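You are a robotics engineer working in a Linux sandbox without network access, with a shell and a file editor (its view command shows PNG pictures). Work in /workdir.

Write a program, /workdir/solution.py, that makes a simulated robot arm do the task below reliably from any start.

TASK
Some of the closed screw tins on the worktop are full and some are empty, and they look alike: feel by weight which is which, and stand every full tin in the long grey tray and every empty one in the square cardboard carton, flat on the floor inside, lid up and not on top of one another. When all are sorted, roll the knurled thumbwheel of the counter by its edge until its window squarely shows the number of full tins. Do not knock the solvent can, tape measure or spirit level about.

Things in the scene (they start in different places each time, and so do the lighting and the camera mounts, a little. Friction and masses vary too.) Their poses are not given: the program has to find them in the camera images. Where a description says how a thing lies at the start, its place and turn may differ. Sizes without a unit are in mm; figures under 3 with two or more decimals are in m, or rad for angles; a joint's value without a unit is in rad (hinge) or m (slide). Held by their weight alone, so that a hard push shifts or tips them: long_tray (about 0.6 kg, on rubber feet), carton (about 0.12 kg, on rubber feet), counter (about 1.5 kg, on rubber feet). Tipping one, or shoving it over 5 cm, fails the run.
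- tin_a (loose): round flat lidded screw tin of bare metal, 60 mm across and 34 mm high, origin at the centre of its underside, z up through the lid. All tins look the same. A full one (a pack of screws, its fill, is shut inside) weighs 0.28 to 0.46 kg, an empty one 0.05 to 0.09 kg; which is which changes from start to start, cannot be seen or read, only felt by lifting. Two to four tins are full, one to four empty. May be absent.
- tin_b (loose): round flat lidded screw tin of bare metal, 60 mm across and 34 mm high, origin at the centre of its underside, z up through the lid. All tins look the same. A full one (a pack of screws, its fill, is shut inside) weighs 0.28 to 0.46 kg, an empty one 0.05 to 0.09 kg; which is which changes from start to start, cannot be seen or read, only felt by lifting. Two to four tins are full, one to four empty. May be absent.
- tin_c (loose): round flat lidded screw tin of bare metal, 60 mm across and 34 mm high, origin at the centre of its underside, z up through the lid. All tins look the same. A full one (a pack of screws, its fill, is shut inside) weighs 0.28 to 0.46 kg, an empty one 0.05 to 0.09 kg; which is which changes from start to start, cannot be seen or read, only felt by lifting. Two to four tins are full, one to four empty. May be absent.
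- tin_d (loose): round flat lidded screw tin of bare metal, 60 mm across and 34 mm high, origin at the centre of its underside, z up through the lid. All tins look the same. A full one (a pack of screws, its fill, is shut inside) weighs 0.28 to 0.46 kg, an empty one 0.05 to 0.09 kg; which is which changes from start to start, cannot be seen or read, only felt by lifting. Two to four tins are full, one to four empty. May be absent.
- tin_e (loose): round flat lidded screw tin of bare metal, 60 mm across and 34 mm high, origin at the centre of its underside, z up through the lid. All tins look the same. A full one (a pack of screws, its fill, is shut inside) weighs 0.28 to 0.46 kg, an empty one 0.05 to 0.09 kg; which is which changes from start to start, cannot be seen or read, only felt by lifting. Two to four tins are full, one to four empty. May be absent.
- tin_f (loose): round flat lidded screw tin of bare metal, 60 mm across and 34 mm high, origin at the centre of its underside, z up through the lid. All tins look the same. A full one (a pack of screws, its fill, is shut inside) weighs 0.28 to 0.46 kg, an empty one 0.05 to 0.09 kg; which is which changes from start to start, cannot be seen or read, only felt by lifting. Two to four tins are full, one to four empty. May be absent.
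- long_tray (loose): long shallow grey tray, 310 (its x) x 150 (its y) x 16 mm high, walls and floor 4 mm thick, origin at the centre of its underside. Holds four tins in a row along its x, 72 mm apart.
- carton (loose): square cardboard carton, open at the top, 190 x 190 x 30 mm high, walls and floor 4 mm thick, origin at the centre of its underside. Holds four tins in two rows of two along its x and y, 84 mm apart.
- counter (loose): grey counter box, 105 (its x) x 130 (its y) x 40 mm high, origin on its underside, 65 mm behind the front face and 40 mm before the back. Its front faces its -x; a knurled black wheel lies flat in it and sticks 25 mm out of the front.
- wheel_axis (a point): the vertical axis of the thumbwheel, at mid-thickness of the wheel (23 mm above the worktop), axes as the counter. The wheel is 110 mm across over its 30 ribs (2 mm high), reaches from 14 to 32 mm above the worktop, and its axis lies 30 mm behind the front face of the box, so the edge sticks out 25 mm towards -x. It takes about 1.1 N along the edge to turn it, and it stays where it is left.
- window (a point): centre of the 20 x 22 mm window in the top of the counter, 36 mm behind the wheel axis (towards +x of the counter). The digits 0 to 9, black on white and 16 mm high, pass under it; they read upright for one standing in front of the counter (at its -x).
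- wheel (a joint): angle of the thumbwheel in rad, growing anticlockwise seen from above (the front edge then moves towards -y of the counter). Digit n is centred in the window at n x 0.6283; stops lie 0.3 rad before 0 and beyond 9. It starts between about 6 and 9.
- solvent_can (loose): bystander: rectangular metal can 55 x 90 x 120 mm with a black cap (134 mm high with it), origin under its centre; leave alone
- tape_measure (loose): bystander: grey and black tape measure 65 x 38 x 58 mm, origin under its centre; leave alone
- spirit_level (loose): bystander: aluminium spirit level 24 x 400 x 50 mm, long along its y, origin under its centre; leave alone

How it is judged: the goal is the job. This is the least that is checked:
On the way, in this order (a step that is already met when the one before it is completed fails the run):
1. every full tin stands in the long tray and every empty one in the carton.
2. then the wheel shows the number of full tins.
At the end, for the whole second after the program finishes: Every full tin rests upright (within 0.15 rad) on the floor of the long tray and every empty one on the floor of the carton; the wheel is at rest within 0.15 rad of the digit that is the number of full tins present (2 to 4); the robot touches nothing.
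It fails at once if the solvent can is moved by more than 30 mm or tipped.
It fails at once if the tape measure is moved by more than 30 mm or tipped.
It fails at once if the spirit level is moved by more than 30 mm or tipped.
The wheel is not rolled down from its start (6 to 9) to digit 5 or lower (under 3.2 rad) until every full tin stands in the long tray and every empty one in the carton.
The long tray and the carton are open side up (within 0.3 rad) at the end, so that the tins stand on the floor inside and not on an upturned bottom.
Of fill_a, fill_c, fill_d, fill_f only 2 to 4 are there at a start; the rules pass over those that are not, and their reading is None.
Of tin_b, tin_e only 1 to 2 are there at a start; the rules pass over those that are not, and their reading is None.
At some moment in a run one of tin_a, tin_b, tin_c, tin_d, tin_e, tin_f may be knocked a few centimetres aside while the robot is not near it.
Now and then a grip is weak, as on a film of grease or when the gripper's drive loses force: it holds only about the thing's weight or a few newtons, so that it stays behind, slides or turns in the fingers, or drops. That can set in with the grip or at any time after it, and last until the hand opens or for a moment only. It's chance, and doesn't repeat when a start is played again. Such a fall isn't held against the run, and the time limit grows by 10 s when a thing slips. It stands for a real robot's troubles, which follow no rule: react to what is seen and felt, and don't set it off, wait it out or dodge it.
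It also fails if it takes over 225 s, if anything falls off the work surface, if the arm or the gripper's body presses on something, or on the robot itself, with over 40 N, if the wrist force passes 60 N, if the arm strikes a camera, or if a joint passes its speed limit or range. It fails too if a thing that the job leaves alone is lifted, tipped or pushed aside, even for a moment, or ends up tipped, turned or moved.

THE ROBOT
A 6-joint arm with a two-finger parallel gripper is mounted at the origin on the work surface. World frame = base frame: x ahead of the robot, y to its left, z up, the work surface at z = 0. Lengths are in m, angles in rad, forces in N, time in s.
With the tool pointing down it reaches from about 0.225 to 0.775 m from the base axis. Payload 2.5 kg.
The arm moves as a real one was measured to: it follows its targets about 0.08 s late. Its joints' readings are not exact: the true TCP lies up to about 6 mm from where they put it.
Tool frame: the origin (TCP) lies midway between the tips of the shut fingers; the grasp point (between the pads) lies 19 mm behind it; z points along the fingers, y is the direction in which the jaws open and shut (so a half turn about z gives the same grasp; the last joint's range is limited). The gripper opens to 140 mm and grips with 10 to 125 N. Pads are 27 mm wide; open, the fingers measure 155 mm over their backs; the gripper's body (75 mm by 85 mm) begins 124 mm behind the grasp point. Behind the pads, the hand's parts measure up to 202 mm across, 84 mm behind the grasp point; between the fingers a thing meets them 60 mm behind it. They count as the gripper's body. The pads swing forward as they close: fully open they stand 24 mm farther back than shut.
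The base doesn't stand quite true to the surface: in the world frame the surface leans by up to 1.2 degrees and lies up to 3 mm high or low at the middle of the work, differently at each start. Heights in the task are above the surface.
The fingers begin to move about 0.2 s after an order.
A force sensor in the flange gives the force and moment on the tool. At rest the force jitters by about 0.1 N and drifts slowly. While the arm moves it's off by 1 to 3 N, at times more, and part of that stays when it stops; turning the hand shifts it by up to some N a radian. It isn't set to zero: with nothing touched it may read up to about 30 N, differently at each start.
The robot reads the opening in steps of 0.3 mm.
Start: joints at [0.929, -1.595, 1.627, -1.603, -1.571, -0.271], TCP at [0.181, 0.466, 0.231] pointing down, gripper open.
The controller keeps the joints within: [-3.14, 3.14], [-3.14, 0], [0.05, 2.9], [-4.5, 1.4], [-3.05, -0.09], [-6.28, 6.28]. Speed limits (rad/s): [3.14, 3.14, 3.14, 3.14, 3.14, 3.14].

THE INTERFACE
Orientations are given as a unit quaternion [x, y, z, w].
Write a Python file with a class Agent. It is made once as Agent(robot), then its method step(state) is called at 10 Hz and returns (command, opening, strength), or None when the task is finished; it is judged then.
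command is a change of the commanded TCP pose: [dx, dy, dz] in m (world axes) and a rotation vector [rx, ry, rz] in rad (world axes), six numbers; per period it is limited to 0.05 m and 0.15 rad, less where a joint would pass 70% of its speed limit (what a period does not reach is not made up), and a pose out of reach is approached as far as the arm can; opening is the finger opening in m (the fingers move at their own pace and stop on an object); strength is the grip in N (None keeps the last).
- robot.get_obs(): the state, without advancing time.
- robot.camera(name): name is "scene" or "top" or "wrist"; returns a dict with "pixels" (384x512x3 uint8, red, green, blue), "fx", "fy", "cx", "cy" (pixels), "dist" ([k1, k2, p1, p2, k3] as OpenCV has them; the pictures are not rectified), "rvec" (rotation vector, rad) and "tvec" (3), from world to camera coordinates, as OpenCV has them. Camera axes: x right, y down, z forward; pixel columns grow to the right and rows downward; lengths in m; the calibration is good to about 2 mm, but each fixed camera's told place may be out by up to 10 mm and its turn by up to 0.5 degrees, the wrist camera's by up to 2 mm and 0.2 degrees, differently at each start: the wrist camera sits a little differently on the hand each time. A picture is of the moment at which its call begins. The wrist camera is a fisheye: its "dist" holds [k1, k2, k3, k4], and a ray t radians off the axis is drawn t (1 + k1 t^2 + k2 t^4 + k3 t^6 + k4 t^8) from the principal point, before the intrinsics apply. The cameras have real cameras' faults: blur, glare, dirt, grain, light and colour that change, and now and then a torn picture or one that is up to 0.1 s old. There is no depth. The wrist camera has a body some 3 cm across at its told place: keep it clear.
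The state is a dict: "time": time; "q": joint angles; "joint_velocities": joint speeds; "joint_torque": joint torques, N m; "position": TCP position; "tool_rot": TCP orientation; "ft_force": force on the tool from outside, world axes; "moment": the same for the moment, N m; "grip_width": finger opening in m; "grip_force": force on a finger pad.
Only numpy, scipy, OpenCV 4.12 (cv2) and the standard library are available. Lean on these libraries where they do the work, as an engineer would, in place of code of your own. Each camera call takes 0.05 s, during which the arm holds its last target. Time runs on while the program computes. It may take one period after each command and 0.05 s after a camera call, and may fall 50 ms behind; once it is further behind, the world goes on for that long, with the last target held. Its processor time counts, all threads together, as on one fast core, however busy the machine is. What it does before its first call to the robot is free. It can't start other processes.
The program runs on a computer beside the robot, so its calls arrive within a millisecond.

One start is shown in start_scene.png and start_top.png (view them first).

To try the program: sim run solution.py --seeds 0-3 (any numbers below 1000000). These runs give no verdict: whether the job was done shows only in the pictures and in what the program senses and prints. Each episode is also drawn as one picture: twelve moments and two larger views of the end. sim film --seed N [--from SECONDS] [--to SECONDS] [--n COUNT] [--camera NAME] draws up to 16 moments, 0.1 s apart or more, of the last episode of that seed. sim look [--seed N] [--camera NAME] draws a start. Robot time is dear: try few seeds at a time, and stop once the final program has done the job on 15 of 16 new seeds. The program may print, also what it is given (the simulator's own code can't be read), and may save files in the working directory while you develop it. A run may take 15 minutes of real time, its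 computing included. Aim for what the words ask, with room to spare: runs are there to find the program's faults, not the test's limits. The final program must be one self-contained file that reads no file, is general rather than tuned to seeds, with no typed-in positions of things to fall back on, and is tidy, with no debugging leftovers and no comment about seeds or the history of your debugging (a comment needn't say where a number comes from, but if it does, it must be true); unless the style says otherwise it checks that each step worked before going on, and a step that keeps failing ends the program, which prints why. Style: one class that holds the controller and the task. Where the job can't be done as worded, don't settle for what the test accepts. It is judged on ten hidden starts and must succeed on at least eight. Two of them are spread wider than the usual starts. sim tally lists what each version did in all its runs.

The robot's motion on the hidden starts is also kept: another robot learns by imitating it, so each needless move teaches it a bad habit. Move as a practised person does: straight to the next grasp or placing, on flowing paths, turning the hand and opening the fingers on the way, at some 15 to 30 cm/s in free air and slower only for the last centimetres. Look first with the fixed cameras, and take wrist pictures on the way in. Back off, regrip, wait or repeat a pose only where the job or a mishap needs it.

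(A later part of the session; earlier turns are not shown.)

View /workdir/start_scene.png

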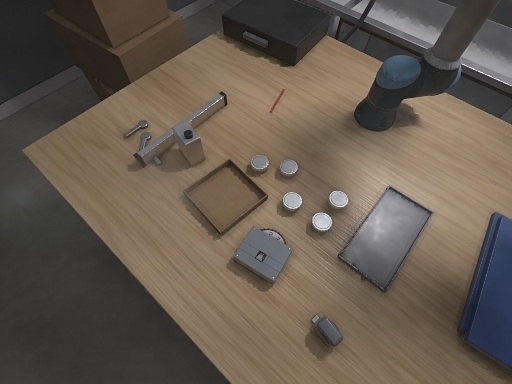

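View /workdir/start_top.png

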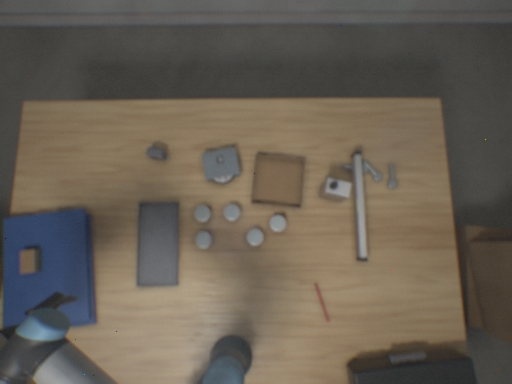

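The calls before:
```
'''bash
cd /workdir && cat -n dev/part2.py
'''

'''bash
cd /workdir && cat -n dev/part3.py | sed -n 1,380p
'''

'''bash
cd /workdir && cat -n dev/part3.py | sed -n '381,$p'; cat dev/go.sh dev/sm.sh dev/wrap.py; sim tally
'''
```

```text
     1	
     2	
     3	def dial_face():
     4	    """The ink of the wheel's seven-segment digits, on a lattice about its axis, at angle zero."""
     5	    ends = {"a": (1 + 1j, 1 - 1j), "b": (1 - 1j, -1j), "c": (-1j, -1 - 1j), "d": (-1 - 1j, -1 + 1j),
     6	            "e": (-1 + 1j, 1j), "f": (1j, 1 + 1j), "g": (1j, -1j)}
     7	    digits = "abcdef bc abdeg abcdg bcfg acdfg acdefg abc abcdefg abcdfg".split()
     8	    ink = np.zeros((500, 500), np.float32)
     9	    for digit, segments in enumerate(digits):
    10	        for line in np.array([ends[segment] for segment in segments]):
    11	            line = (WINDOW + 0.0073 * line.real + 0.0035j * line.imag) * np.exp(-1j * digit * DIGIT_STEP)
    12	            cv2.line(ink, *[(round(250 + end.imag / 0.0002), round(250 + end.real / 0.0002))
    13	                            for end in line], 1.0, 7)
    14	    return cv2.GaussianBlur(ink, (0, 0), 3)
    15	
    16	
    17	def dial_templates(places):
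    18	    """The ink at some places of the counter's frame for each of WHEEL_ANGLES, scaled for correlation."""
    19	    turned = places * np.exp(-1j * WHEEL_ANGLES)[:, None] / 0.0002
    20	    ink = cv2.remap(dial_face(), np.float32(250 + turned.imag), np.float32(250 + turned.real),
    21	                    cv2.INTER_LINEAR)
    22	    return standardise(ink)
    23	
    24	
    25	def standardise(rows):
    26	    rows = rows - rows.mean(-1, keepdims=True)
    27	    return rows / (np.linalg.norm(rows, axis=-1, keepdims=True) + 1e-6)
    28	
    29	
    30	WHEEL_ANGLES = np.arange(-0.3, 9 * DIGIT_STEP + 0.3, 0.01)
    31	FACE = make_grid(0j, 140, 100, 0.0008)
    32	FACE_PARTS = [(FACE.real < -0.0335) & (abs(FACE) < 0.0465),
    33	              (abs(FACE.real - WINDOW - 0.001) < 0.0085) & (abs(FACE.imag) < 0.009)]
    34	FACE_TEMPLATES = [dial_templates(FACE[part]) for part in FACE_PARTS]
    35	
    36	
    37	def read_wheel(view, counter, z):
    38	    """How well the digits in front of the box and in its window fit each of WHEEL_ANGLES."""
    39	    lid = fit_outline(view, COUNTER_LID, counter.pos, counter.yaw, z + COUNTER_LID.height, 0.006)
    40	    brightness = sample(view, to_world(lid, FACE), lid.z - COUNTER_LID.height + WHEEL_TOP)[..., 0]
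    41	    ink = cv2.morphologyEx(brightness, cv2.MORPH_BLACKHAT,
    42	                           cv2.getStructuringElement(cv2.MORPH_ELLIPSE, (5, 5)))
    43	    shifted = np.array([np.roll(ink, (dx, dy), (0, 1)) for dx in range(-3, 4) for dy in range(-2, 3)])
    44	    front, window = (templates @ standardise(shifted[:, part]).T
    45	                     for part, templates in zip(FACE_PARTS, FACE_TEMPLATES))
    46	    return (0.6 * front + 0.4 * window).max(1)
    47	
    48	
    49	WORKTOP = make_grid(0.53, 160, 288, 0.005)
    50	
    51	
    52	def view_mismatch(first, second):
    53	    """How far the first view puts the tins from where the second does."""
    54	    a, b = (np.float32(np.maximum(match_outline([view], WORKTOP, TIN, TIN_HEIGHT)[0], 0) ** 3)
    55	            for view in (first, second))
    56	    agreement = cv2.matchTemplate(a, b[9:-9, 9:-9], cv2.TM_CCORR)
    57	    return make_grid(0j, *agreement.shape, 0.005).flat[agreement.argmax()]
    58	
    59	
    60	def find_tins(views):
    61	    """Places where the fixed cameras see something that is more like a tin than the tape measure."""
    62	    tape = SHAPES["tape"]
    63	    oblong = match_outline(views, WORKTOP, tape, tape.height, np.arange(8) * np.pi / 8).max(0)
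    64	    score = match_outline(views, WORKTOP, TIN, TIN_HEIGHT)[0]
    65	    return [place for place in peaks(WORKTOP, score, 0.7)
    66	            if (score - ndimage.maximum_filter(oblong, 7))[WORKTOP == place] > 0.12]
    67	
    68	
    69	def find_things(views, tin_places):
    70	    """The best match of each shape in turn, on the part of the worktop not yet accounted for."""
    71	    free = (abs(WORKTOP[..., None] - np.array(tin_places)) > 0.04).all(-1)
    72	    things = {}
    73	    for name, outline in SHAPES.items():
    74	        count = int(outline.symmetry * abs(outline.points).max() / 0.012)
    75	        yaws = np.arange(count) * outline.symmetry / count
    76	        scores = match_outline(views, WORKTOP, outline, outline.height, yaws) * free
    77	        turn, *cell = np.unravel_index(scores.argmax(), scores.shape)
    78	        if scores.max() < (0.55 if outline.grey else 0.35):
    79	            continue
    80	        fits = [fit_outline(view, outline, WORKTOP[tuple(cell)], yaws[turn], outline.height, 0.006, False)
    81	                for view in views]
    82	        thing = SimpleNamespace(name=name, pos=np.mean([fit.pos for fit in fits]),
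    83	                                yaw=np.mean([fit.yaw for fit in fits]), spread=0.012)
    84	        free &= box_distance(to_local(thing, WORKTOP), half_size(outline)) > 0.01
    85	        things[name] = thing
    86	    return things
    87	
    88	
    89	def spot_tins(view, searches):
    90	    """Fits of the tins near the camera's foot, best first, sought as (outline, lid height)."""
    91	    grid = make_grid(view.nadir, 160, 160, 0.003)
    92	    fits = []
    93	    for outline, z in searches:
    94	        score = match_outline([view], grid, outline, z)[0] * (abs(grid - view.nadir) < 0.21)
    95	        for place in peaks(grid, score, 0.5 if outline.grey else 0.38)[:7]:
    96	            fit = fit_outline(view, outline, place, 0.0, z, 0.003)
    97	            patch = make_grid(fit.pos, 64, 64, 0.0015)
    98	            fit.roundness = match_outline([view], patch, TIN_ON_GREY, fit.z)[0, 30:35, 30:35].max()
    99	            fit.grey = outline.grey
   100	            # Lens flares are round and pale too, but much fainter than a lid.
   101	            inside, outside = np.median(sample(view, fit.pos + np.outer([0.8, 1.2], TIN.points), fit.z)[..., 1], 1)
   102	            convincing = (fit.quality > 0.8 and fit.roundness + inside - outside > 0.7 if fit.grey
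   103	                          else fit.roundness > 0.56)
   104	            if convincing and fit.seen > 0.6 and abs(fit.z - z) < 0.022:
   105	                fits.append(fit)
   106	    fits.sort(key=lambda fit: -fit.roundness - 0.2 * fit.grey)
   107	    pixels = [project(view, np.array([fit.pos]), fit.z) for fit in fits]
   108	    return [fit for k, fit in enumerate(fits)
   109	            if all(np.linalg.norm(pixels[k] - better) > 15 for better in pixels[:k])]
   110	
   111	
   112	def new_tin(place):
   113	    """What is known of a tin. One that has `fallen` may lie `raised` on something else."""
   114	    return SimpleNamespace(pos=place, origin=place, spread=0.012, seen=-1.0, lost=False, fallen=False, raised=0.0,
   115	                           full=None, attempts=0, bad_yaws=[])
   116	
   117	
   118	def fuse(thing, place, spread):
   119	    """Merge a measured place into a thing's, or adopt it if the thing has moved. Returns its weight."""
   120	    known = thing.spread ** 2 + 0.001 ** 2
   121	    if abs(place - thing.pos) > 0.004 + 2.5 * np.sqrt(known + spread ** 2):
   122	        known = 1.0
   123	    gain = known / (known + spread ** 2)
   124	    thing.pos += gain * (place - thing.pos)
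   125	    thing.spread = spread * np.sqrt(gain)
   126	    return gain
```

```text
     1	
     2	
     3	# ---------------------------------------------------------------------------------- motion
     4	
     5	def ease(change, steps, delay=0):
     6	    """Steps that make up a change of pose, speeding up and slowing down smoothly."""
     7	    from_end = np.minimum(np.arange(steps), np.arange(steps)[::-1]) + 0.5
     8	    speeds = np.sin(np.pi / 2 * np.minimum(from_end / min(4, steps / 2), 1))
     9	    return np.outer(np.r_[np.zeros(delay), speeds / speeds.sum()], change)
    10	
    11	
    12	def steps_for(distance, speed):
    13	    """Number of eased steps in which a distance is covered at no more than `speed`."""
    14	    cruising = abs(distance) / speed / PERIOD
    15	    return int(np.ceil(max(3, min(cruising + 3, 1.57 * cruising + 1))))
    16	
    17	
    18	def blend(*moves):
    19	    """Moves that start together, added into one."""
    20	    total = np.zeros((max(map(len, moves)), 4))
    21	    for move in moves:
    22	        total[:len(move)] += move
    23	    return total
    24	
    25	
    26	def arch(start, goal, height, overlap):
    27	    """Steps up to `height`, across and down to the goal, the three overlapping in time."""
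    28	    rise, fall, across = height - start[2], height - goal[2], (goal - start) * [1, 1, 0, 1]
    29	    up, down = steps_for(rise, RISE_SPEED), steps_for(fall, 0.7 * RISE_SPEED)
    30	    over = max(steps_for(np.hypot(*across[:2]), SPEED), steps_for(across[3], TURN_SPEED))
    31	    leave = round(up * (1 - overlap)) if rise > 0.005 else 0
    32	    sink = max(leave + over - round(0.7 * overlap * down), leave)
    33	    if fall > 0.09 and overlap > 0.5:
    34	        sink = max(leave + over + 4 - down, 0)
    35	    return blend(ease([0, 0, rise, 0], up), ease(across, over, leave),
    36	                 ease([0, 0, -fall, 0], down, sink))
    37	
    38	
    39	def hand_pose(pos, z, yaw):
    40	    return np.stack(np.broadcast_arrays(np.real(pos), np.imag(pos), z, yaw), -1)
    41	
    42	
    43	def hand_parts(opening):
    44	    """The gripper as upright rods: places in the tool frame, heights of their feet, radii."""
    45	    gap, lift = opening / 2, pad_lift(opening)
    46	    rods = [(x + 1j * (gap + 0.004), lift, 0.004) for x in np.linspace(-0.0105, 0.0105, 5)]
    47	    rods += [(1j * (gap + 0.005), lift + 0.040, 0.016), (1j * (gap + 0.020), lift + 0.060, 0.019),
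    48	             (0.050j, 0.095, 0.022), (0.015j, 0.135, 0.045)]
    49	    return rods + [(-place, foot, radius) for place, foot, radius in rods]
    50	
    51	
    52	def nearest_turn(yaw, to, period):
    53	    """The angle equal to `yaw`, give or take whole periods, that lies nearest to `to`."""
    54	    return to + (yaw - to + period / 2) % period - period / 2
    55	
    56	
    57	# ---------------------------------------------------------------------------------- agent
    58	
    59	class Agent:
    60	    """Runs the task as a generator that yields one change of pose in each period."""
    61	
    62	    def __init__(self, robot):
    63	        self.robot = robot
    64	        self.state = None
    65	        self.pose = None                    # as commanded
    66	        self.queue = np.zeros((0, 4))       # steps still to be commanded
    67	        self.forces = deque(maxlen=7)       # the latest upward forces on the hand
    68	        self.opening = GRASP_OPENING
    69	        self.things = {}
    70	        self.tins = []
    71	        self.held = None
    72	        self.camera_shifts = {}
    73	        self.wheel = None                   # its angle
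    74	        self.bearing = self.radius = None   # of the hand about the wheel
    75	        self.runout = 0.0                   # change of the touching radius with the bearing
    76	        # Normal equations of the worktop's height and slopes, starting from what is told of them.
    77	        self.plane_weights = np.diag([0.006 ** -2, 0.014 ** -2, 0.014 ** -2])
    78	        self.plane_sums = np.zeros(3)
    79	        self.task = self.run()
    80	
    81	    def step(self, state):
    82	        self.state = state
    83	        self.forces.append(state["ft_force"][2])
    84	        try:
    85	            dx, dy, dz, turn = next(self.task)
    86	        except StopIteration:
    87	            return None
    88	        except RuntimeError as reason:
    89	            print("Giving up:", reason)
    90	            return None
    91	        return [dx, dy, dz, 0.0, 0.0, turn], self.opening, GRIP
    92	
    93	    # ------------------------------------------------------------------------------ the task
    94	
    95	    def run(self):
    96	        self.pose = self.measured_pose()
    97	        self.survey()
    98	        while waiting := self.unsorted_tins():
    99	            tin = min(waiting, key=self.pick_cost)
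   100	            tin.attempts += 1
   101	            if tin.attempts > ATTEMPTS + 1:
   102	                raise RuntimeError(f"the tin at {tin.pos:.3f} could not be sorted")
   103	            if (yield from self.pick(tin)):
   104	                yield from self.place(tin)
   105	        count = sum(tin.full for tin in self.tins)
   106	        if not 2 <= count <= 4:
   107	            raise RuntimeError(f"{count} tins felt full, but two to four are")
   108	        yield from self.dial(count)
   109	        print(f"Sorted {len(self.tins)} tins, {count} of them full; "
   110	              f"the counter shows {self.wheel / DIGIT_STEP:.2f}.")
   111	
   112	    def unsorted_tins(self):
   113	        """Tins not yet in their container; once none is known, the fixed cameras look for strays."""
   114	        if all(map(self.is_sorted, self.tins)):
   115	            self.look_for_strays()
   116	        return [tin for tin in self.tins if not self.is_sorted(tin)]
   117	
   118	    def is_sorted(self, tin):
   119	        if tin.full is None or tin.lost or tin.raised:
   120	            return False
   121	        # Resting on the tray's low wall hardly shows in the lid's height, so ask for more room there.
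   122	        margin = TIN_RADIUS + (0.008 if tin.fallen and tin.full else -0.005)
   123	        return self.container_at(tin.pos, margin) is self.home(tin)
   124	
   125	    def home(self, tin):
   126	        return self.things["tray" if tin.full else "carton"]
   127	
   128	    def pick_cost(self, tin):
   129	        """A fallen tin comes first, then near ones that leave room for the fingers."""
   130	        cramped = max(0.008 - self.choose_grasp(tin).room, 0)
   131	        return abs(tin.pos - self.place_now()) + 30 * cramped - 2 * tin.fallen
   132	
   133	    def pick(self, tin):
   134	        """Grasp a tin, lift it and weigh it. Returns whether it is in the hand."""
   135	        if tin.lost:
   136	            yield from self.search(tin)
   137	            tin.fallen &= bool(tin.raised or abs(tin.pos - tin.origin) > 0.010)
   138	            if tin.lost or self.is_sorted(tin):
   139	                tin.fallen = False
   140	                return False
   141	        if not (yield from self.reach_for(tin)):
   142	            return False
   143	        for _ in range(2):
   144	            tare = yield from self.close_on_tin()
   145	            if tare is not None:
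   146	                break
   147	            print("The grip did not take.")
   148	            yield from self.let_go()
   149	        else:
   150	            tin.bad_yaws.append(self.pose[3])
   151	            return False
   152	        self.held = tin
   153	        tin.origin, tin.slide = tin.pos, 0.0
   154	        tin.offset = ((tin.pos - self.place_now()) * np.exp(-1j * self.pose[3])).real
   155	        tin.hang = self.pose[2] - self.lid_height(tin) + TIN_HEIGHT
   156	        yield from self.move([0, 0, HEFT, 0])
   157	        weight = (yield from self.steady_load()) - tare
   158	        if not self.holding():
   159	            print("The tin stayed behind.")
   160	            self.lose_tin()
   161	            return False
   162	        return (yield from self.judge(tin, weight))
   163	
   164	    def reach_for(self, tin):
   165	        """Bring the open fingers round a tin. Returns whether it is seen between them."""
   166	        grasp, started = self.choose_grasp(tin), self.state["time"]
   167	        careful = 0.022 if tin.fallen or tin.bad_yaws or grasp.room < 0.004 else 0.0
   168	
   169	        def aim():
   170	            nonlocal grasp
   171	            grasp = self.choose_grasp(tin, grasp)
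   172	            return self.grasp_pose(tin, grasp.yaw, grasp.depth - careful), grasp.opening
   173	
   174	        outcome = yield from self.travel(aim, tin)
   175	        if careful and outcome == "arrived":
   176	            outcome = yield from self.creep_down(self.pose[2] - careful, 1.5 * TOUCH_SPEED)
   177	        yield from self.tick()
   178	        if outcome == "blocked" or self.state["grip_force"] > 0.5:
   179	            print("The fingers met something on the way down.")
   180	            tin.bad_yaws.append(grasp.yaw)
   181	            yield from self.move([0, 0, 0.03, 0])
   182	            return False
   183	        self.look()
   184	        tin.lost = tin.seen < started
   185	        return not tin.lost and abs(tin.pos - self.place_now()) < 0.010
   186	
   187	    def judge(self, tin, weight):
   188	        """Decide on a lifted tin, or put it back if its weight is in doubt. Returns whether it is held."""
   189	        doubtful = abs(weight - FULL_WEIGHT) < 0.4 and tin.attempts < 3
   190	        if doubtful or not -0.3 < weight < 5.5:
   191	            print(f"The tin at {tin.origin:.3f} weighs {weight:.2f} N: weighing it again.")
   192	            yield from self.move([0, 0, 0.003 + tin.slide - HEFT, 0])
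   193	            yield from self.let_go()
   194	            return False
   195	        tin.full = bool(weight > FULL_WEIGHT)
   196	        print(f"The tin at {tin.origin:.3f} weighs {weight:.2f} N: {'full' if tin.full else 'empty'}.")
   197	        return True
   198	
   199	    def close_on_tin(self):
   200	        """Close the fingers. Returns the arm's load before they move, or None on a poor grip."""
   201	        self.opening, wide, loads = 0.0, self.state["grip_width"], []
   202	        for _ in range(8):
   203	            yield from self.tick()
   204	            if self.state["grip_width"] > wide - 0.002 or not loads:
   205	                loads.append(self.load())
   206	            elif 0.054 < self.state["grip_width"] < 0.0613 and self.state["grip_force"] > 0.6 * GRIP:
   207	                return np.mean(loads)
   208	        return None
   209	
   210	    def steady_load(self):
   211	        """The arm's load once it has come to rest."""
   212	        yield from self.tick()
   213	        self.look()
   214	        loads = []
   215	        for _ in range(3):
   216	            yield from self.tick()
   217	            loads.append(self.load())
   218	        return np.median(loads)
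   219	
   220	    def load(self):
   221	        """The weight at the end of the forearm, from the torques at its two ends.
   222	
   223	        Unlike the flange sensor's reading, this keeps no offset from the last movement.
   224	        """
   225	        torque, q = self.state["joint_torque"], self.state["q"]
   226	        return (torque[3] - torque[2]) / (FOREARM * np.cos(q[1] + q[2]))
   227	
   228	    def holding(self):
   229	        return self.state["grip_width"] > 0.050
   230	
   231	    def place(self, tin):
   232	        """Carry the held tin to a free place in its container and set it down."""
   233	        box, choice = self.home(tin), None
   234	        box.blocked = []
   235	
   236	        def aim():
   237	            nonlocal choice
   238	            choice = self.free_place(box, choice)
   239	            return self.place_pose(box, *choice) + [0, 0, self.touch_gap(box), 0], 2 * TIN_RADIUS
   240	
   241	        for _ in range(ATTEMPTS):
   242	            outcome = yield from self.travel(aim, box)
   243	            floor = self.place_pose(box, *choice)[2]
   244	            if outcome == "arrived":
   245	                outcome = yield from self.creep_down(floor - 0.016, TOUCH_SPEED)
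   246	            if not self.holding():
   247	                print("The tin slipped out of the fingers.")
   248	                return self.lose_tin()
   249	            if outcome == "slipped":
   250	                print("The grip has weakened, but the tin is still there.")
   251	                continue
   252	            early = self.state["position"][2] - floor
   253	            if early < 0.024:
   254	                break
   255	            print("The tin met something above the floor.")
   256	            box.blocked.append(choice[0])
   257	            choice = None
   258	            yield from self.move([0, 0, 0.03, 0])
   259	            self.look()
   260	        else:
   261	            raise RuntimeError(f"the tin could not be set down in the {box.name}")
   262	        as_expected = outcome == "blocked" and -0.011 < early < 0.009
   263	        tin.pos = self.place_now() + tin.offset * np.exp(1j * self.pose[3])
   264	        if as_expected and not tin.fallen and not tin.slide:
   265	            self.note_height(self.plane_terms(tin.pos) - self.plane_terms(tin.origin),
   266	                             early + self.surface(tin.pos) - self.surface(tin.origin), 0.001)
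   267	        if not as_expected:
   268	            print(f"The tin was let go {1000 * early:.0f} mm from the expected height: checking it.")
   269	        tin.raised, tin.spread, tin.bad_yaws = 0.0, 0.003, []
   270	        tin.lost = tin.fallen = not as_expected
   271	        yield from self.let_go()
   272	
   273	    def let_go(self):
   274	        """Open the fingers just clear of the tin and look at it."""
   275	        self.held = None
   276	        yield from self.open_fingers(RELEASE_OPENING)
   277	        self.look()
   278	
   279	    def open_fingers(self, opening):
   280	        self.opening = opening
   281	        for _ in range(15):
   282	            yield from self.tick()
   283	            if self.state["grip_width"] > opening - 0.008:
   284	                return
   285	        raise RuntimeError("the fingers do not open")
   286	
   287	    def lose_tin(self):
   288	        """Note that the held tin has fallen."""
   289	        tin, self.held, self.opening = self.held, None, GRASP_OPENING
   290	        tin.pos, tin.lost, tin.fallen, tin.raised = self.place_now(), True, True, 0.0
   291	
   292	    def search(self, tin):
   293	        """Find a tin that is not where it was thought to be."""
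   294	        for height, back in ((0.0, 0.0), (0.11, 0.02), (0.15, 0.08), (0.20, 0.16)):
   295	            spot = tin.pos - back * np.exp(1j * self.pose[3])
   296	            spot *= np.clip(abs(spot), 0.28, REACH) / abs(spot)
   297	            if height:
   298	                self.queue = self.route(hand_pose(spot, height, self.pose[3]), self.opening)
   299	                yield from self.finish()
   300	            yield from self.open_fingers(self.opening)
   301	            self.look()
   302	            if tin.lost and height:
   303	                self.look_for_strays()
   304	            if not tin.lost:
   305	                return
   306	        if tin.seen >= 0:
   307	            raise RuntimeError(f"the tin lost near {tin.pos:.3f} is nowhere to be seen")
   308	        print(f"There is no tin at {tin.pos:.3f} after all.")
   309	        self.tins = [other for other in self.tins if other is not tin]
   310	
   311	    def dial(self, digit):
   312	        """Roll the wheel with the side of the shut fingers until the window shows `digit`."""
   313	        counter = self.things["counter"]
   314	        counter.spread = max(counter.spread, 0.006)     # let the close views to come count most
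   315	        low, high = self.free_bearings()
   316	        self.bearing, self.radius = high, TOUCH_RADIUS + APPROACH_GAP
   317	        outcome = yield from self.travel(lambda: (self.roll_pose(self.bearing, self.radius), 0.0), counter)
   318	        if outcome != "arrived":
   319	            raise RuntimeError("the fingers met something on the way down to the wheel")
   320	        self.look()
   321	        self.radius = TOUCH_RADIUS + STAND_OFF
   322	        yield from self.move(self.roll_pose(self.bearing, self.radius) - self.pose)
   323	        touching = False
   324	        for _ in range(20):
   325	            rest = digit * DIGIT_STEP - self.look_at_wheel()
   326	            if abs(rest) < 0.06 and not touching:
   327	                away = self.roll_pose(self.bearing, self.radius + 0.015) + [0, 0, 0.04, 0]
   328	                return (yield from self.move(away - self.pose))
   329	            if abs(rest) < 0.03:
   330	                yield from self.swing(0.0)
   331	                touching = False
   332	                continue
   333	            room = np.clip(self.bearing + rest, low, high) - self.bearing
   334	            if abs(room) < min(abs(rest) - 0.02, (high - low) / 2):
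   335	                end = low if rest < 0 else high
   336	                start = np.clip(end - 1.15 * rest - 0.1 * np.sign(rest), low, high)
   337	                yield from self.swing(start - self.bearing)
   338	            yield from self.press_on_wheel()
   339	            yield from self.roll(np.clip(self.bearing + rest, low, high) - self.bearing)
   340	            touching = True
   341	        raise RuntimeError(f"the wheel does not settle on {digit}: it shows {self.wheel / DIGIT_STEP:.2f}")
   342	
   343	    def roll_pose(self, bearing, radius):
   344	        """The hand facing the wheel's axis from `radius` away; bearing 0 is the counter's front."""
   345	        counter = self.things["counter"]
   346	        yaw = nearest_turn(counter.yaw, 0.0, 2 * np.pi) + bearing
   347	        return hand_pose(counter.pos - radius * np.exp(1j * yaw),
   348	                         self.surface(counter.pos) + ROLL_HEIGHT, yaw)
   349	
   350	    def free_bearings(self):
   351	        """The widest span of bearings over which the hand is clear of the counter's neighbours."""
   352	        bearings = np.linspace(-ROLL_BEARING, ROLL_BEARING, 15)
   353	        poses = self.roll_pose(bearings, TOUCH_RADIUS + APPROACH_GAP)
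   354	        spans, count = ndimage.label(self.clearance(poses, 0.0) > 0.007)
   355	        if not count:
   356	            raise RuntimeError("there is no room for the fingers at the wheel")
   357	        return bearings[spans == 1 + np.bincount(spans)[1:].argmax()][[0, -1]]
   358	
   359	    def orbit(self, turn, outward):
   360	        """Move round the wheel's edge and away from it for one period."""
   361	        self.bearing += turn
   362	        self.radius += outward + self.runout * turn
   363	        yield from self.tick(self.roll_pose(self.bearing, self.radius) - self.pose)
   364	
   365	    def press_on_wheel(self):
   366	        """Move in until the pads feel the wheel."""
   367	        while self.state["grip_force"] < 0.3:
   368	            if self.radius < TOUCH_RADIUS - 0.014:
   369	                raise RuntimeError("the fingers do not feel the wheel")
   370	            yield from self.orbit(0.0, -0.0007)
   371	
   372	    def roll(self, turn):
   373	        """Carry the wheel's edge round by `turn` under a light pressure, learning the runout."""
   374	        first_radius = self.radius
   375	        for change in ease([turn], steps_for(turn, 0.8))[:, 0]:
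   376	            yield from self.press_on_wheel()
   377	            excess = np.clip(self.state["grip_force"] - ROLL_PRESSURE, -2.0, 4.0)
   378	            self.runout = np.clip(self.runout + 0.006 * excess * change, -0.008, 0.008)
   379	            yield from self.orbit(change, 0.00016 * excess)
   380	        if abs(turn) > 0.8:
```

```text
   381	            self.runout = (self.radius - first_radius) / turn
   382	        self.wheel += turn
   383	        yield from self.tick()
   384	
   385	    def swing(self, turn):
   386	        """Come off the wheel; if `turn` is not zero, go round by that much and close in again."""
   387	        steps = ease([0, STAND_OFF, 0, 0], 3)
   388	        if turn:
   389	            count = steps_for(turn, TURN_SPEED)
   390	            steps = blend(steps, ease([turn, 0, 0, 0], count, 2),
   391	                          ease([0, 0.002 - STAND_OFF, 0, 0], 3, count))
   392	        for change in steps:
   393	            yield from self.orbit(*change[:2])
   394	
   395	    # ------------------------------------------------------------------------------ choices
   396	
   397	    def grasp_pose(self, tin, yaw, depth):
   398	        return hand_pose(tin.pos, self.lid_height(tin) - depth, yaw)
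   399	
   400	    def choose_grasp(self, tin, keep=None):
   401	        """A grasp that leaves room for the fingers and needs little turning; `keep` if it will do."""
   402	        def room_at(yaw, opening, depth):
   403	            poses = self.grasp_pose(tin, yaw, depth)
   404	            closing = self.clearance(poses, 2 * TIN_RADIUS, tin) + 0.003
   405	            return np.minimum(self.clearance(poses, opening, tin), np.where(closing < 0.004, closing - 0.004, 1))
   406	
   407	        if keep and room_at(keep.yaw, keep.opening, keep.depth) > min(0.006, keep.room - 0.002):
   408	            return keep
   409	        yaws = np.arange(-1.9, 1.95, 0.1)
   410	        effort = 0.004 * abs(yaws - self.pose[3]) + 0.003 * abs(yaws)
   411	        for bad in tin.bad_yaws:
   412	            effort += 0.02 * (abs(nearest_turn(yaws - bad, 0.0, np.pi)) < 0.35)
   413	        grasps = []
   414	        for opening, depth, drawback in ((GRASP_OPENING, GRASP_DEPTH, 0.0),
   415	                                         (RELEASE_OPENING, GRASP_DEPTH, 0.003),
   416	                                         (RELEASE_OPENING, 0.6 * GRASP_DEPTH, 0.006)):
   417	            room = room_at(yaws, opening, depth)
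   418	            merit = np.minimum(room, 0.018) + 3 * np.minimum(room - 0.005, 0) - effort - 2 * drawback
   419	            best = merit.argmax()
   420	            grasps.append(SimpleNamespace(yaw=yaws[best], opening=opening, depth=depth,
   421	                                          room=room[best], merit=merit[best]))
   422	        return max(grasps, key=lambda grasp: grasp.merit)
   423	
   424	    def place_pose(self, box, local, yaw):
   425	        """The hand's pose when the held tin stands at a place on the container's floor."""
   426	        spot = to_world(box, local)
   427	        return hand_pose(spot - self.held.offset * np.exp(1j * yaw),
   428	                         self.surface(spot) + WALL + self.held.hang, yaw)
   429	
   430	    def free_place(self, box, keep=None):
   431	        """A place in the container and a yaw with room for tin and fingers; `keep` if it will do."""
   432	        def room_at(local, yaw):
   433	            # The fingers must pass on the way down; in opening they may just brush something.
   434	            poses = self.place_pose(box, local, yaw)
   435	            return np.minimum(self.clearance(poses, 2 * TIN_RADIUS),
   436	                              self.clearance(poses, RELEASE_OPENING) + 0.004)
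   437	
   438	        if keep and room_at(*keep) > 0.004:
   439	            return keep
   440	        half = half_size(SHAPES[box.name])
   441	        anywhere = make_grid(0j, 25, 13, 0.010).ravel()
   442	        anywhere = anywhere[box_distance(anywhere, half) < -TIN_RADIUS - WALL]
   443	        for places, turns in ((SLOTS[box.name], 16), (anywhere, 8)):
   444	            yaws = nearest_turn(box.yaw + np.pi * np.arange(turns) / turns, 0.3 * self.pose[3], np.pi)
   445	            local, yaw = (each.ravel() for each in np.meshgrid(places, yaws))
   446	            room, spots = room_at(local, yaw), to_world(box, local)
   447	            for blocked in box.blocked:
   448	                room[abs(local - blocked) < 0.04] = -0.01
   449	            finger_room = self.clearance(self.place_pose(box, local, yaw), RELEASE_OPENING, loaded=False)
   450	            merit = (3 * np.minimum(room, 0.008) + np.minimum(finger_room, 0.014)
   451	                     - 0.0015 * abs(yaw - self.pose[3]) - 0.03 * abs(spots - self.place_now())
   452	                     - np.maximum(abs(spots) - REACH + 0.03, 0) / 4)
   453	            best = merit.argmax()
   454	            if room[best] > 0.006:
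   455	                break
   456	        if room[best] < 0:
   457	            raise RuntimeError(f"there is no room left in the {box.name}")
   458	        return local[best], yaw[best]
   459	
   460	    def touch_gap(self, box):
   461	        """How far above the floor the held tin slows to a creep: more while that is less sure."""
   462	        terms = self.plane_terms(box.pos) - self.plane_terms(self.held.origin)
   463	        doubt = np.sqrt(terms @ np.linalg.solve(self.plane_weights, terms))
   464	        return 0.003 + 1.3 * doubt + max(self.held.slide, 0.008 * self.held.fallen)
   465	
   466	    def clearance(self, poses, opening, ignore=None, loaded=True):
   467	        """The least distance of the hand, and of the tin in it, from all things at each pose."""
   468	        blocks = [(tin.pos, 0.0, 0j, TIN_RADIUS, self.lid_height(tin))
   469	                  for tin in self.tins if tin is not ignore and tin is not self.held and not tin.lost]
   470	        for name, thing in self.things.items():
   471	            half, top = half_size(SHAPES[name]), self.surface(thing.pos) + SHAPES[name].height
   472	            if name in SLOTS:
   473	                walls = [(side * (half.real - WALL / 2), 1j * half.imag) for side in (-1, 1)]
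   474	                walls += [(side * (half.imag - WALL / 2), half.real + 0j) for side in (-1j, 1j)]
   475	                blocks += [(to_world(thing, at), thing.yaw, size, WALL / 2, top) for at, size in walls]
   476	            elif name != "counter":
   477	                blocks.append((thing.pos, thing.yaw, half, 0.008, top + 0.014 * (name == "can")))
   478	            else:
   479	                blocks += [(to_world(thing, 0.0225), thing.yaw, 0.0525 + 0.065j, 0.0, top),
   480	                           (thing.pos, 0.0, 0j, WHEEL_RADIUS, top)]
   481	        rods = hand_parts(opening)
   482	        if self.held and loaded:
   483	            rods.append((self.held.offset, -self.held.hang - self.held.slide, TIN_RADIUS))
   484	        middle, yaw, half, rounding, top = map(np.array, zip(*blocks))
   485	        place, foot, radius = (np.array(each)[:, None] for each in zip(*rods))
   486	        x, y, z, turn = np.moveaxis(poses, -1, 0)[..., None, None]
   487	        local = (x + 1j * y + place * np.exp(1j * turn) - middle) * np.exp(-1j * yaw)
   488	        beside = box_distance(local, half) - rounding - radius
   489	        return np.maximum(beside, z + foot - top).min((-1, -2))
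   490	
   491	    def route(self, goal, opening, ignore=None):
   492	        """The lowest and roundest arch from the end of the queue to the goal that keeps clear."""
   493	        start = self.pose + self.queue.sum(0)
   494	        narrow = min(opening, self.state["grip_width"])
   495	        wanted = min(0.016, self.clearance(np.array([start, goal]), narrow, ignore).min() - 0.002)
   496	        floor = max(self.surface(complex(*start[:2])), self.surface(complex(*goal[:2])))
   497	        best, most = None, -np.inf
   498	        lowest = 0.045 if np.hypot(*(goal - start)[:2]) < 0.012 else TRAVEL_HEIGHT
   499	        for height in (lowest, 0.10, 0.13, 0.17):
   500	            for overlap in (0.7, 0.45, 0.2):
   501	                steps = arch(start, goal, max(floor + height, start[2], goal[2]), overlap)
   502	                path = start + np.cumsum(np.repeat(steps / 2, 2, axis=0), 0)
   503	                away = np.minimum(np.hypot(*(path - start)[:, :2].T), np.hypot(*(path - goal)[:, :2].T))
   504	                needed = np.minimum(wanted + away / 4, 0.016)
   505	                spare = (self.clearance(path, narrow, ignore) - needed).min()
   506	                if spare >= 0:
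   507	                    return blend(self.queue, steps)
   508	                if spare > most + 0.001:
   509	                    best, most = steps, spare
   510	        return blend(self.queue, best)
   511	
   512	    # ------------------------------------------------------------------------------ moving
   513	
   514	    def measured_pose(self):
   515	        x_axis = Rotation.from_quat(self.state["tool_rot"]).apply([1.0, 0.0, 0.0])
   516	        return np.r_[self.state["position"], np.arctan2(x_axis[1], x_axis[0])]
   517	
   518	    def place_now(self):
   519	        return complex(*self.state["position"][:2])
   520	
   521	    def tick(self, extra=(0.0, 0.0, 0.0, 0.0)):
   522	        """Command the next queued step, and `extra`, for one period."""
   523	        change = self.queue[:1].sum(0) + extra
   524	        self.queue, self.pose = self.queue[1:], self.pose + change
   525	        yield change
   526	
   527	    def finish(self):
   528	        while len(self.queue):
   529	            yield from self.tick()
   530	
   531	    def move(self, change):
   532	        self.queue = ease(change, steps_for(np.linalg.norm(change[:3]), RISE_SPEED))
   533	        yield from self.finish()
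   534	
   535	    def flinch(self):
   536	        """Brake and draw up at once, so that the closing fingers cannot come down on a fallen tin."""
   537	        self.queue = np.outer([0.7, 0.4, 0.15], self.queue[:1].sum(0) * [1, 1, 0, 1])
   538	        yield from self.tick([0, 0, max(self.state["position"][2] - self.pose[2], 0) + 0.008, 0])
   539	        yield from self.finish()
   540	        return "slipped"
   541	
   542	    def travel(self, aim, target):
   543	        """Arch over to the pose and opening that `aim()` gives, looking at the target on the way in.
   544	
   545	        Returns "arrived", "blocked" if something pushes the hand up, or "slipped" if the grip on
   546	        the held tin gives way.
   547	        """
   548	        goal, opening = aim()
   549	        self.queue = self.route(goal, opening, target)
   550	        firm = False
   551	        looks = [0.20, 0.07, 0.035] if self.held or target.spread > 0.006 else [0.07, 0.035]
   552	        while len(self.queue):
   553	            was_firm, firm = firm, self.state["grip_force"] > 0.4 * GRIP
   554	            sinking = self.queue[:2, 2].min() < -0.002
   555	            if self.held and (not self.holding() or (sinking and was_firm and not firm)):
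   556	                return (yield from self.flinch())
   557	            if not self.held and self.pose[2] > self.surface(self.place_now()) + 0.044:
   558	                self.opening = opening
   559	            left = goal - self.pose
   560	            if np.hypot(*left[:2]) < 0.02 and self.queue[0, 2] < 0 and self.pushed_up(7.0):
   561	                return (yield from self.stop_sinking())
   562	            if looks and np.linalg.norm(left[:3]) < looks[0] and self.queue[0, 2] < 0.002:
   563	                looks = [each for each in looks if each <= np.linalg.norm(left[:3])]
   564	                self.look()
   565	                old_goal, (goal, opening) = goal, aim()
   566	                if not self.bend_path(goal - old_goal, goal[2]):
   567	                    self.queue = np.outer([0.6, 0.25], self.queue[:1].sum(0))
   568	                    self.queue, looks = self.route(goal, opening, target), [0.035]
   569	            yield from self.tick()
   570	        return "arrived"
   571	
   572	    def creep_down(self, lowest, speed):
   573	        """Sink slowly until something is felt. Returns as `travel` does."""
   574	        while not self.held or self.holding():
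   575	            if self.pushed_up(3.0):
   576	                return (yield from self.stop_sinking())
   577	            if self.pose[2] < lowest + speed * PERIOD / 2:
   578	                return "arrived"
   579	            yield from self.tick([0, 0, -speed * PERIOD, 0])
   580	        return (yield from self.flinch())
   581	
   582	    def pushed_up(self, threshold):
   583	        return self.forces[-1] - np.median(self.forces) > threshold
   584	
   585	    def stop_sinking(self):
   586	        self.queue = self.queue[:0]
   587	        yield from self.tick([0, 0, self.state["position"][2] - self.pose[2], 0])
   588	        return "blocked"
   589	
   590	    def bend_path(self, change, goal_height):
   591	        """Shift the end of the queued path. Returns False if it is too low by now to do that."""
   592	        heights = self.pose[2] + np.cumsum(self.queue[:, 2])
   593	        time_left = int((heights > goal_height + 0.028).sum())
   594	        if np.hypot(*change[:2]) + 0.05 * abs(change[3]) > 0.006 + 0.005 * time_left:
   595	            return False
   596	        self.queue = blend(self.queue, ease(change * [1, 1, 0, 1], max(time_left, 3)),
   597	                           ease(change * [0, 0, 1, 0], max(len(self.queue), 3)))
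   598	        return True
   599	
   600	    # ------------------------------------------------------------------------------ the worktop
   601	
   602	    @staticmethod
   603	    def plane_terms(place):
   604	        return np.array([1.0, np.real(place) - 0.5, np.imag(place)])
   605	
   606	    def surface(self, places):
   607	        """The worktop's height."""
   608	        height, along_x, along_y = np.linalg.solve(self.plane_weights, self.plane_sums)
   609	        return height + along_x * (np.real(places) - 0.5) + along_y * np.imag(places)
   610	
   611	    def note_height(self, terms, height, spread):
   612	        self.plane_weights += np.outer(terms, terms) / spread ** 2
   613	        self.plane_sums += terms * height / spread ** 2
   614	
   615	    def container_at(self, place, margin):
   616	        """The container on whose floor a place lies, at least `margin` from the walls, or None."""
   617	        for name in SLOTS:
   618	            box = self.things[name]
   619	            if box_distance(to_local(box, place), half_size(SHAPES[name])) < -WALL - margin:
   620	                return box
   621	        return None
   622	
   623	    def lid_height(self, tin):
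   624	        return self.standing_height(tin.pos) + tin.raised
   625	
   626	    def standing_height(self, place):
   627	        return self.surface(place) + TIN_HEIGHT + WALL * bool(self.container_at(place, 0))
   628	
   629	    # ------------------------------------------------------------------------------ seeing
   630	
   631	    def fixed_views(self):
   632	        views = [make_view(self.robot.camera(name)) for name in ("top", "scene")]
   633	        for view, shift in zip(views, self.camera_shifts):
   634	            view.nadir += shift
   635	        return views
   636	
   637	    def survey(self):
   638	        """Find all things with the fixed cameras, taking fresh pictures if some are missing."""
   639	        for _ in range(ATTEMPTS):
   640	            self.camera_shifts, self.things, self.tins = [], {}, []
   641	            views = self.fixed_views()
   642	            shift = view_mismatch(*views)
   643	            self.camera_shifts = [-shift / 2, shift / 2]
   644	            for view, each in zip(views, self.camera_shifts):
   645	                view.nadir += each
   646	            places = find_tins(views)
   647	            self.things = find_things(views, places)
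   648	            self.tins = [new_tin(place) for place in places if self.can_be_tin(place)]
   649	            missing = [name for name in ("tray", "carton", "counter") if name not in self.things]
   650	            if not missing and 3 <= len(self.tins) <= 6:
   651	                return
   652	        raise RuntimeError(f"the cameras show {len(self.tins)} tins and miss {missing}")
   653	
   654	    def can_be_tin(self, place):
   655	        """False for round marks on other things and for places out of reach."""
   656	        return abs(place) < REACH + 0.06 and all(
   657	            box_distance(to_local(thing, place), half_size(SHAPES[name])) > 0.01
   658	            for name, thing in self.things.items() if name in ("level", "can", "tape"))
   659	
   660	    def look_for_strays(self):
   661	        """Take up tins that the fixed cameras see where none is known to be."""
   662	        for place in find_tins(self.fixed_views()):
   663	            if self.can_be_tin(place) and all(tin.lost or abs(tin.pos - place) > 0.04 for tin in self.tins):
   664	                lost = [tin for tin in self.tins if tin.lost]
   665	                if lost:
   666	                    lost[0].pos, lost[0].spread, lost[0].lost = place, 0.012, False
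   667	                elif not self.container_at(place, 0):
   668	                    self.tins.append(new_tin(place))
   669	
   670	    def wrist_view(self):
   671	        self.state = self.robot.get_obs()
   672	        view = make_view(self.robot.camera("wrist"))
   673	        hide_hand(view, self.measured_pose(), self.state["grip_width"])
   674	        return view
   675	
   676	    def look_at_wheel(self):
   677	        """Read the wheel's angle; between look-alike digits the expected angle decides."""
   678	        counter = self.things["counter"]
   679	        expected = np.clip(WHEEL_ANGLES, 6 * DIGIT_STEP, None) if self.wheel is None else self.wheel
   680	        doubt = np.clip(0.1 * (abs(WHEEL_ANGLES - expected) - 0.25), 0, 0.12)
   681	        scores = []
   682	        for _ in range(6):
   683	            scores.append(read_wheel(self.wrist_view(), counter, self.surface(counter.pos)) - doubt)
   684	            score = np.mean(scores[-3:], 0)
   685	            angle = WHEEL_ANGLES[score.argmax()]
   686	            lead = score.max() - score[abs(WHEEL_ANGLES - angle) > 0.15].max()
   687	            if score.max() > 0.55 and (lead > 0.04 or len(scores) > 2):
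   688	                self.wheel = angle
   689	                return angle
   690	        raise RuntimeError("the digits on the wheel cannot be read")
   691	
   692	    def look(self):
   693	        """Take a wrist picture and bring all that it shows up to date."""
   694	        view, pose = self.wrist_view(), self.measured_pose()
   695	        # A picture may be stale, so it counts for less the faster the hand moves.
   696	        lag = self.pose - pose
   697	        spread = 0.0012 + 0.5 * (np.linalg.norm(lag[:3]) + 0.08 * abs(lag[3]))
   698	        if self.held:
   699	            self.see_held_tin(view, pose)
   700	        can = self.things.get("can")
   701	        if can and abs(can.pos - view.nadir) < 0.25:
   702	            hide(view, to_world(can, SHAPES["can"].points), np.array([[0.12], [0.134]]))
   703	        for name in ("counter", "tray", "carton"):
   704	            thing = self.things[name]
   705	            fit = self.see_thing(view, thing, spread)
   706	            if fit and thing.spread < 0.004 < spread:
   707	                # A thing whose place is well known tells where the picture was really taken.
   708	                view.nadir += thing.pos - fit.pos
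   709	                spread = 0.004
   710	        self.see_tins(view, spread)
   711	
   712	    def see_held_tin(self, view, pose):
   713	        """Note if the held tin has slid down the pads, and hide it from further searches."""
   714	        tin, facing = self.held, np.exp(1j * pose[3])
   715	        place, lid = complex(*pose[:2]) + tin.offset * facing, pose[2] - tin.hang + TIN_HEIGHT
   716	        fit = fit_outline(view, TIN_ON_GREY, place, 0.0, lid, 0.008, False)
   717	        # Seen from the side-mounted camera, a lower lid seems to lie nearer to the camera's foot.
   718	        slide = ((fit.pos - place) / (view.nadir - place)).real * (view.altitude - lid)
   719	        if fit.quality > 0.7 and slide > 0.007:
   720	            tin.slide = max(tin.slide, min(slide, 0.02))
   721	        hide(view, place + 1.1 * TIN.points, np.array([[lid], [lid - TIN_HEIGHT]]))
   722	
   723	    def see_thing(self, view, thing, spread):
   724	        """Refine a thing's pose if it is in good view. Returns the fit, or None."""
   725	        distance = abs(thing.pos - view.nadir)
   726	        if distance > 0.24:
   727	            return None
   728	        outline = COUNTER_LID if thing.name == "counter" else SHAPES[thing.name]
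   729	        reach = np.clip(2 * np.hypot(thing.spread, spread), 0.008, 0.024)
   730	        fit = fit_outline(view, outline, thing.pos, thing.yaw,
   731	                          self.surface(thing.pos) + outline.height, reach, False)
   732	        if fit.seen < 0.5 or fit.quality < (0.6 if outline.grey else 0.3):
   733	            return None
   734	        spread += 0.015 * distance + 0.004 * (1 - fit.quality)
   735	        thing.yaw += fuse(thing, fit.pos, spread) * (fit.yaw - thing.yaw)
   736	        return fit
   737	
   738	    def see_tins(self, view, spread):
   739	        """Match the tins in view with the known ones; a knocked or lost tin is found again here."""
   740	        tins = [tin for tin in self.tins if tin is not self.held]
   741	        lid = self.surface(view.nadir) + TIN_HEIGHT
   742	        searches = [(TIN, lid)]
   743	        if any(tin.lost or tin.fallen for tin in tins):
   744	            searches += [(TIN, lid + 0.025)] + [(TIN_ON_GREY, lid + up) for up in (WALL, 0.02, 0.038)]
   745	        elif abs(self.things["tray"].pos - view.nadir) < 0.3:
   746	            searches.append((TIN_ON_GREY, lid + WALL))
   747	        fits = [fit for fit in spot_tins(view, searches) if self.can_be_tin(fit.pos)]
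   748	        # Each fit goes to one of the tins, or to none at a cost of 0.09.
   749	        costs = np.full((len(fits), len(tins) + len(fits)), 0.09)
   750	        for row, fit in enumerate(fits):
   751	            costs[row, :len(tins)] = [self.mismatch(tin, fit) for tin in tins]
   752	        for row, column in zip(*optimize.linear_sum_assignment(costs)):
   753	            fit = fits[row]
   754	            if column < len(tins):
   755	                self.update_tin(tins[column], fit, spread + 0.015 * abs(fit.pos - view.nadir))
   756	            elif (fit.grey and fit.quality > 0.95 and fit.roundness > 0.7 and len(self.tins) < 6
   757	                  and spread < 0.005 and not self.container_at(fit.pos, 0)):
   758	                print(f"Another tin stands at {fit.pos:.3f}.")
   759	                self.tins.append(new_tin(fit.pos))
   760	
   761	    def mismatch(self, tin, fit):
   762	        """The cost of taking a fit for a tin: about the distance it would have had to move."""
   763	        gap = np.hypot(abs(fit.pos - tin.pos), 0.5 * (fit.z - self.lid_height(tin)))
   764	        if tin.lost:
   765	            return 0.015 + gap / 8
   766	        trusted = fit.grey or tin.fallen or gap < 0.008 or (
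   767	            fit.roundness > 0.65 and abs(fit.z - self.standing_height(fit.pos)) < 0.012)
   768	        return gap if trusted else 1.0
   769	
   770	    def update_tin(self, tin, fit, spread):
   771	        if tin.lost:
   772	            tin.spread, tin.lost = 0.1, False
   773	        weight = fuse(tin, fit.pos, spread)
   774	        tin.seen = self.state["time"]
   775	        above = fit.z - self.standing_height(tin.pos)
   776	        if tin.fallen:
   777	            if weight > 0.3:
   778	                tin.raised = above if above > 0.006 else 0.0
   779	        elif fit.grey and abs(above) < 0.015:
   780	            self.note_height(self.plane_terms(tin.pos), self.surface(tin.pos) + above, 0.002 + spread)
cd /workdir; sim run ${2:-dev/wrap.py} --seeds $1 > dev/last.txt 2>&1
awk '/^seed [0-9]+:/{s=$2; sub(":","",s)} /LOG/{system("mv "$2" /workdir/dev/data/r"s".pkl"); next} !/drawn, picture/ && !/printed:/{print}' dev/last.txt
cat "$@" | sed -E 's/^    The tin at .* weighs ([-0-9.]+) N: (full|empty)\./~\1/; s/  peaks \(.*\): //' | awk '/^~/{printf "%s ",substr($0,2);n=1;next}{if(n)print "";n=0;print}'
exec(open('/workdir/solution.py').read())
import pickle, time as _t, traceback, copy, os
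Base=Agent
class Spy:
    def __init__(s,r,a): s.r=r; s.a=a
    def get_obs(s): return s.r.get_obs()
    def camera(s,n):
        st=s.r.get_obs(); c=s.r.camera(n); s.a.pics.append(dict(name=n,state=st,cam=c,before=s.a.snap())); return c
class Agent(Base):
    def __init__(s,robot):
        s.pics=[]; s.file=None; super().__init__(Spy(robot,s))
    def snap(s):
        return copy.deepcopy({k:v for k,v in s.__dict__.items() if k not in('robot','task','pics','file','rng')})
    def where(s):
        g=s.task;n=[]
        while g is not None and hasattr(g,'gi_code'): n.append(g.gi_code.co_name); g=g.gi_yieldfrom
        return '/'.join(n[1:-1])
    def step(s,st):
        if s.file is None:
            n='/workdir/dev/data/run_%d.pkl'%_t.time_ns(); s.file=open(n,'wb'); print('LOG',n)
        t=_t.process_time()
        try: r=super().step(st)
        except Exception: print(traceback.format_exc()); r=None
        l=dict(st=st,pose=None if s.pose is None else s.pose.copy(),where=s.where(),opening=s.opening,cpu=_t.process_time()-t)
        pickle.dump((l,s.pics,s.snap() if r is None else None),s.file); s.file.flush(); s.pics=[]
        return r
version 1, dev/capture.py: 2 runs, on seeds 0-1; peak wrist force 0 N, highest fall 0 mm, largest shift of a thing to be left alone 0 mm
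version 2, dev/capture.py: 22 runs, on seeds 2-23; peak wrist force 0 N, highest fall 0 mm, largest shift of a thing to be left alone 0 mm
version 3, dev/explore.py: 1 runs, on seeds 2; peak wrist force 26 N, highest fall 0 mm, largest shift of a thing to be left alone 0 mm
version 4, dev/wrap.py: 14 runs, on seeds 0-7; peak wrist force 43 N, highest fall 6 mm, largest shift of a thing to be left alone 0 mm
version 5, dev/drop.py: 14 runs, on seeds 8-17; peak wrist force 68 N, highest fall 47 mm, largest shift of a thing to be left alone 0 mm
version 6, dev/wrap.py: 24 runs, on seeds 15-16,24-44; peak wrist force 61 N, highest fall 1 mm, largest shift of a thing to be left alone 0 mm
version 7, dev/knock.py: 4 runs, on seeds 45-48; peak wrist force 45 N, highest fall 1 mm, largest shift of a thing to be left alone 0 mm
The program as it stands hasn't run.
```

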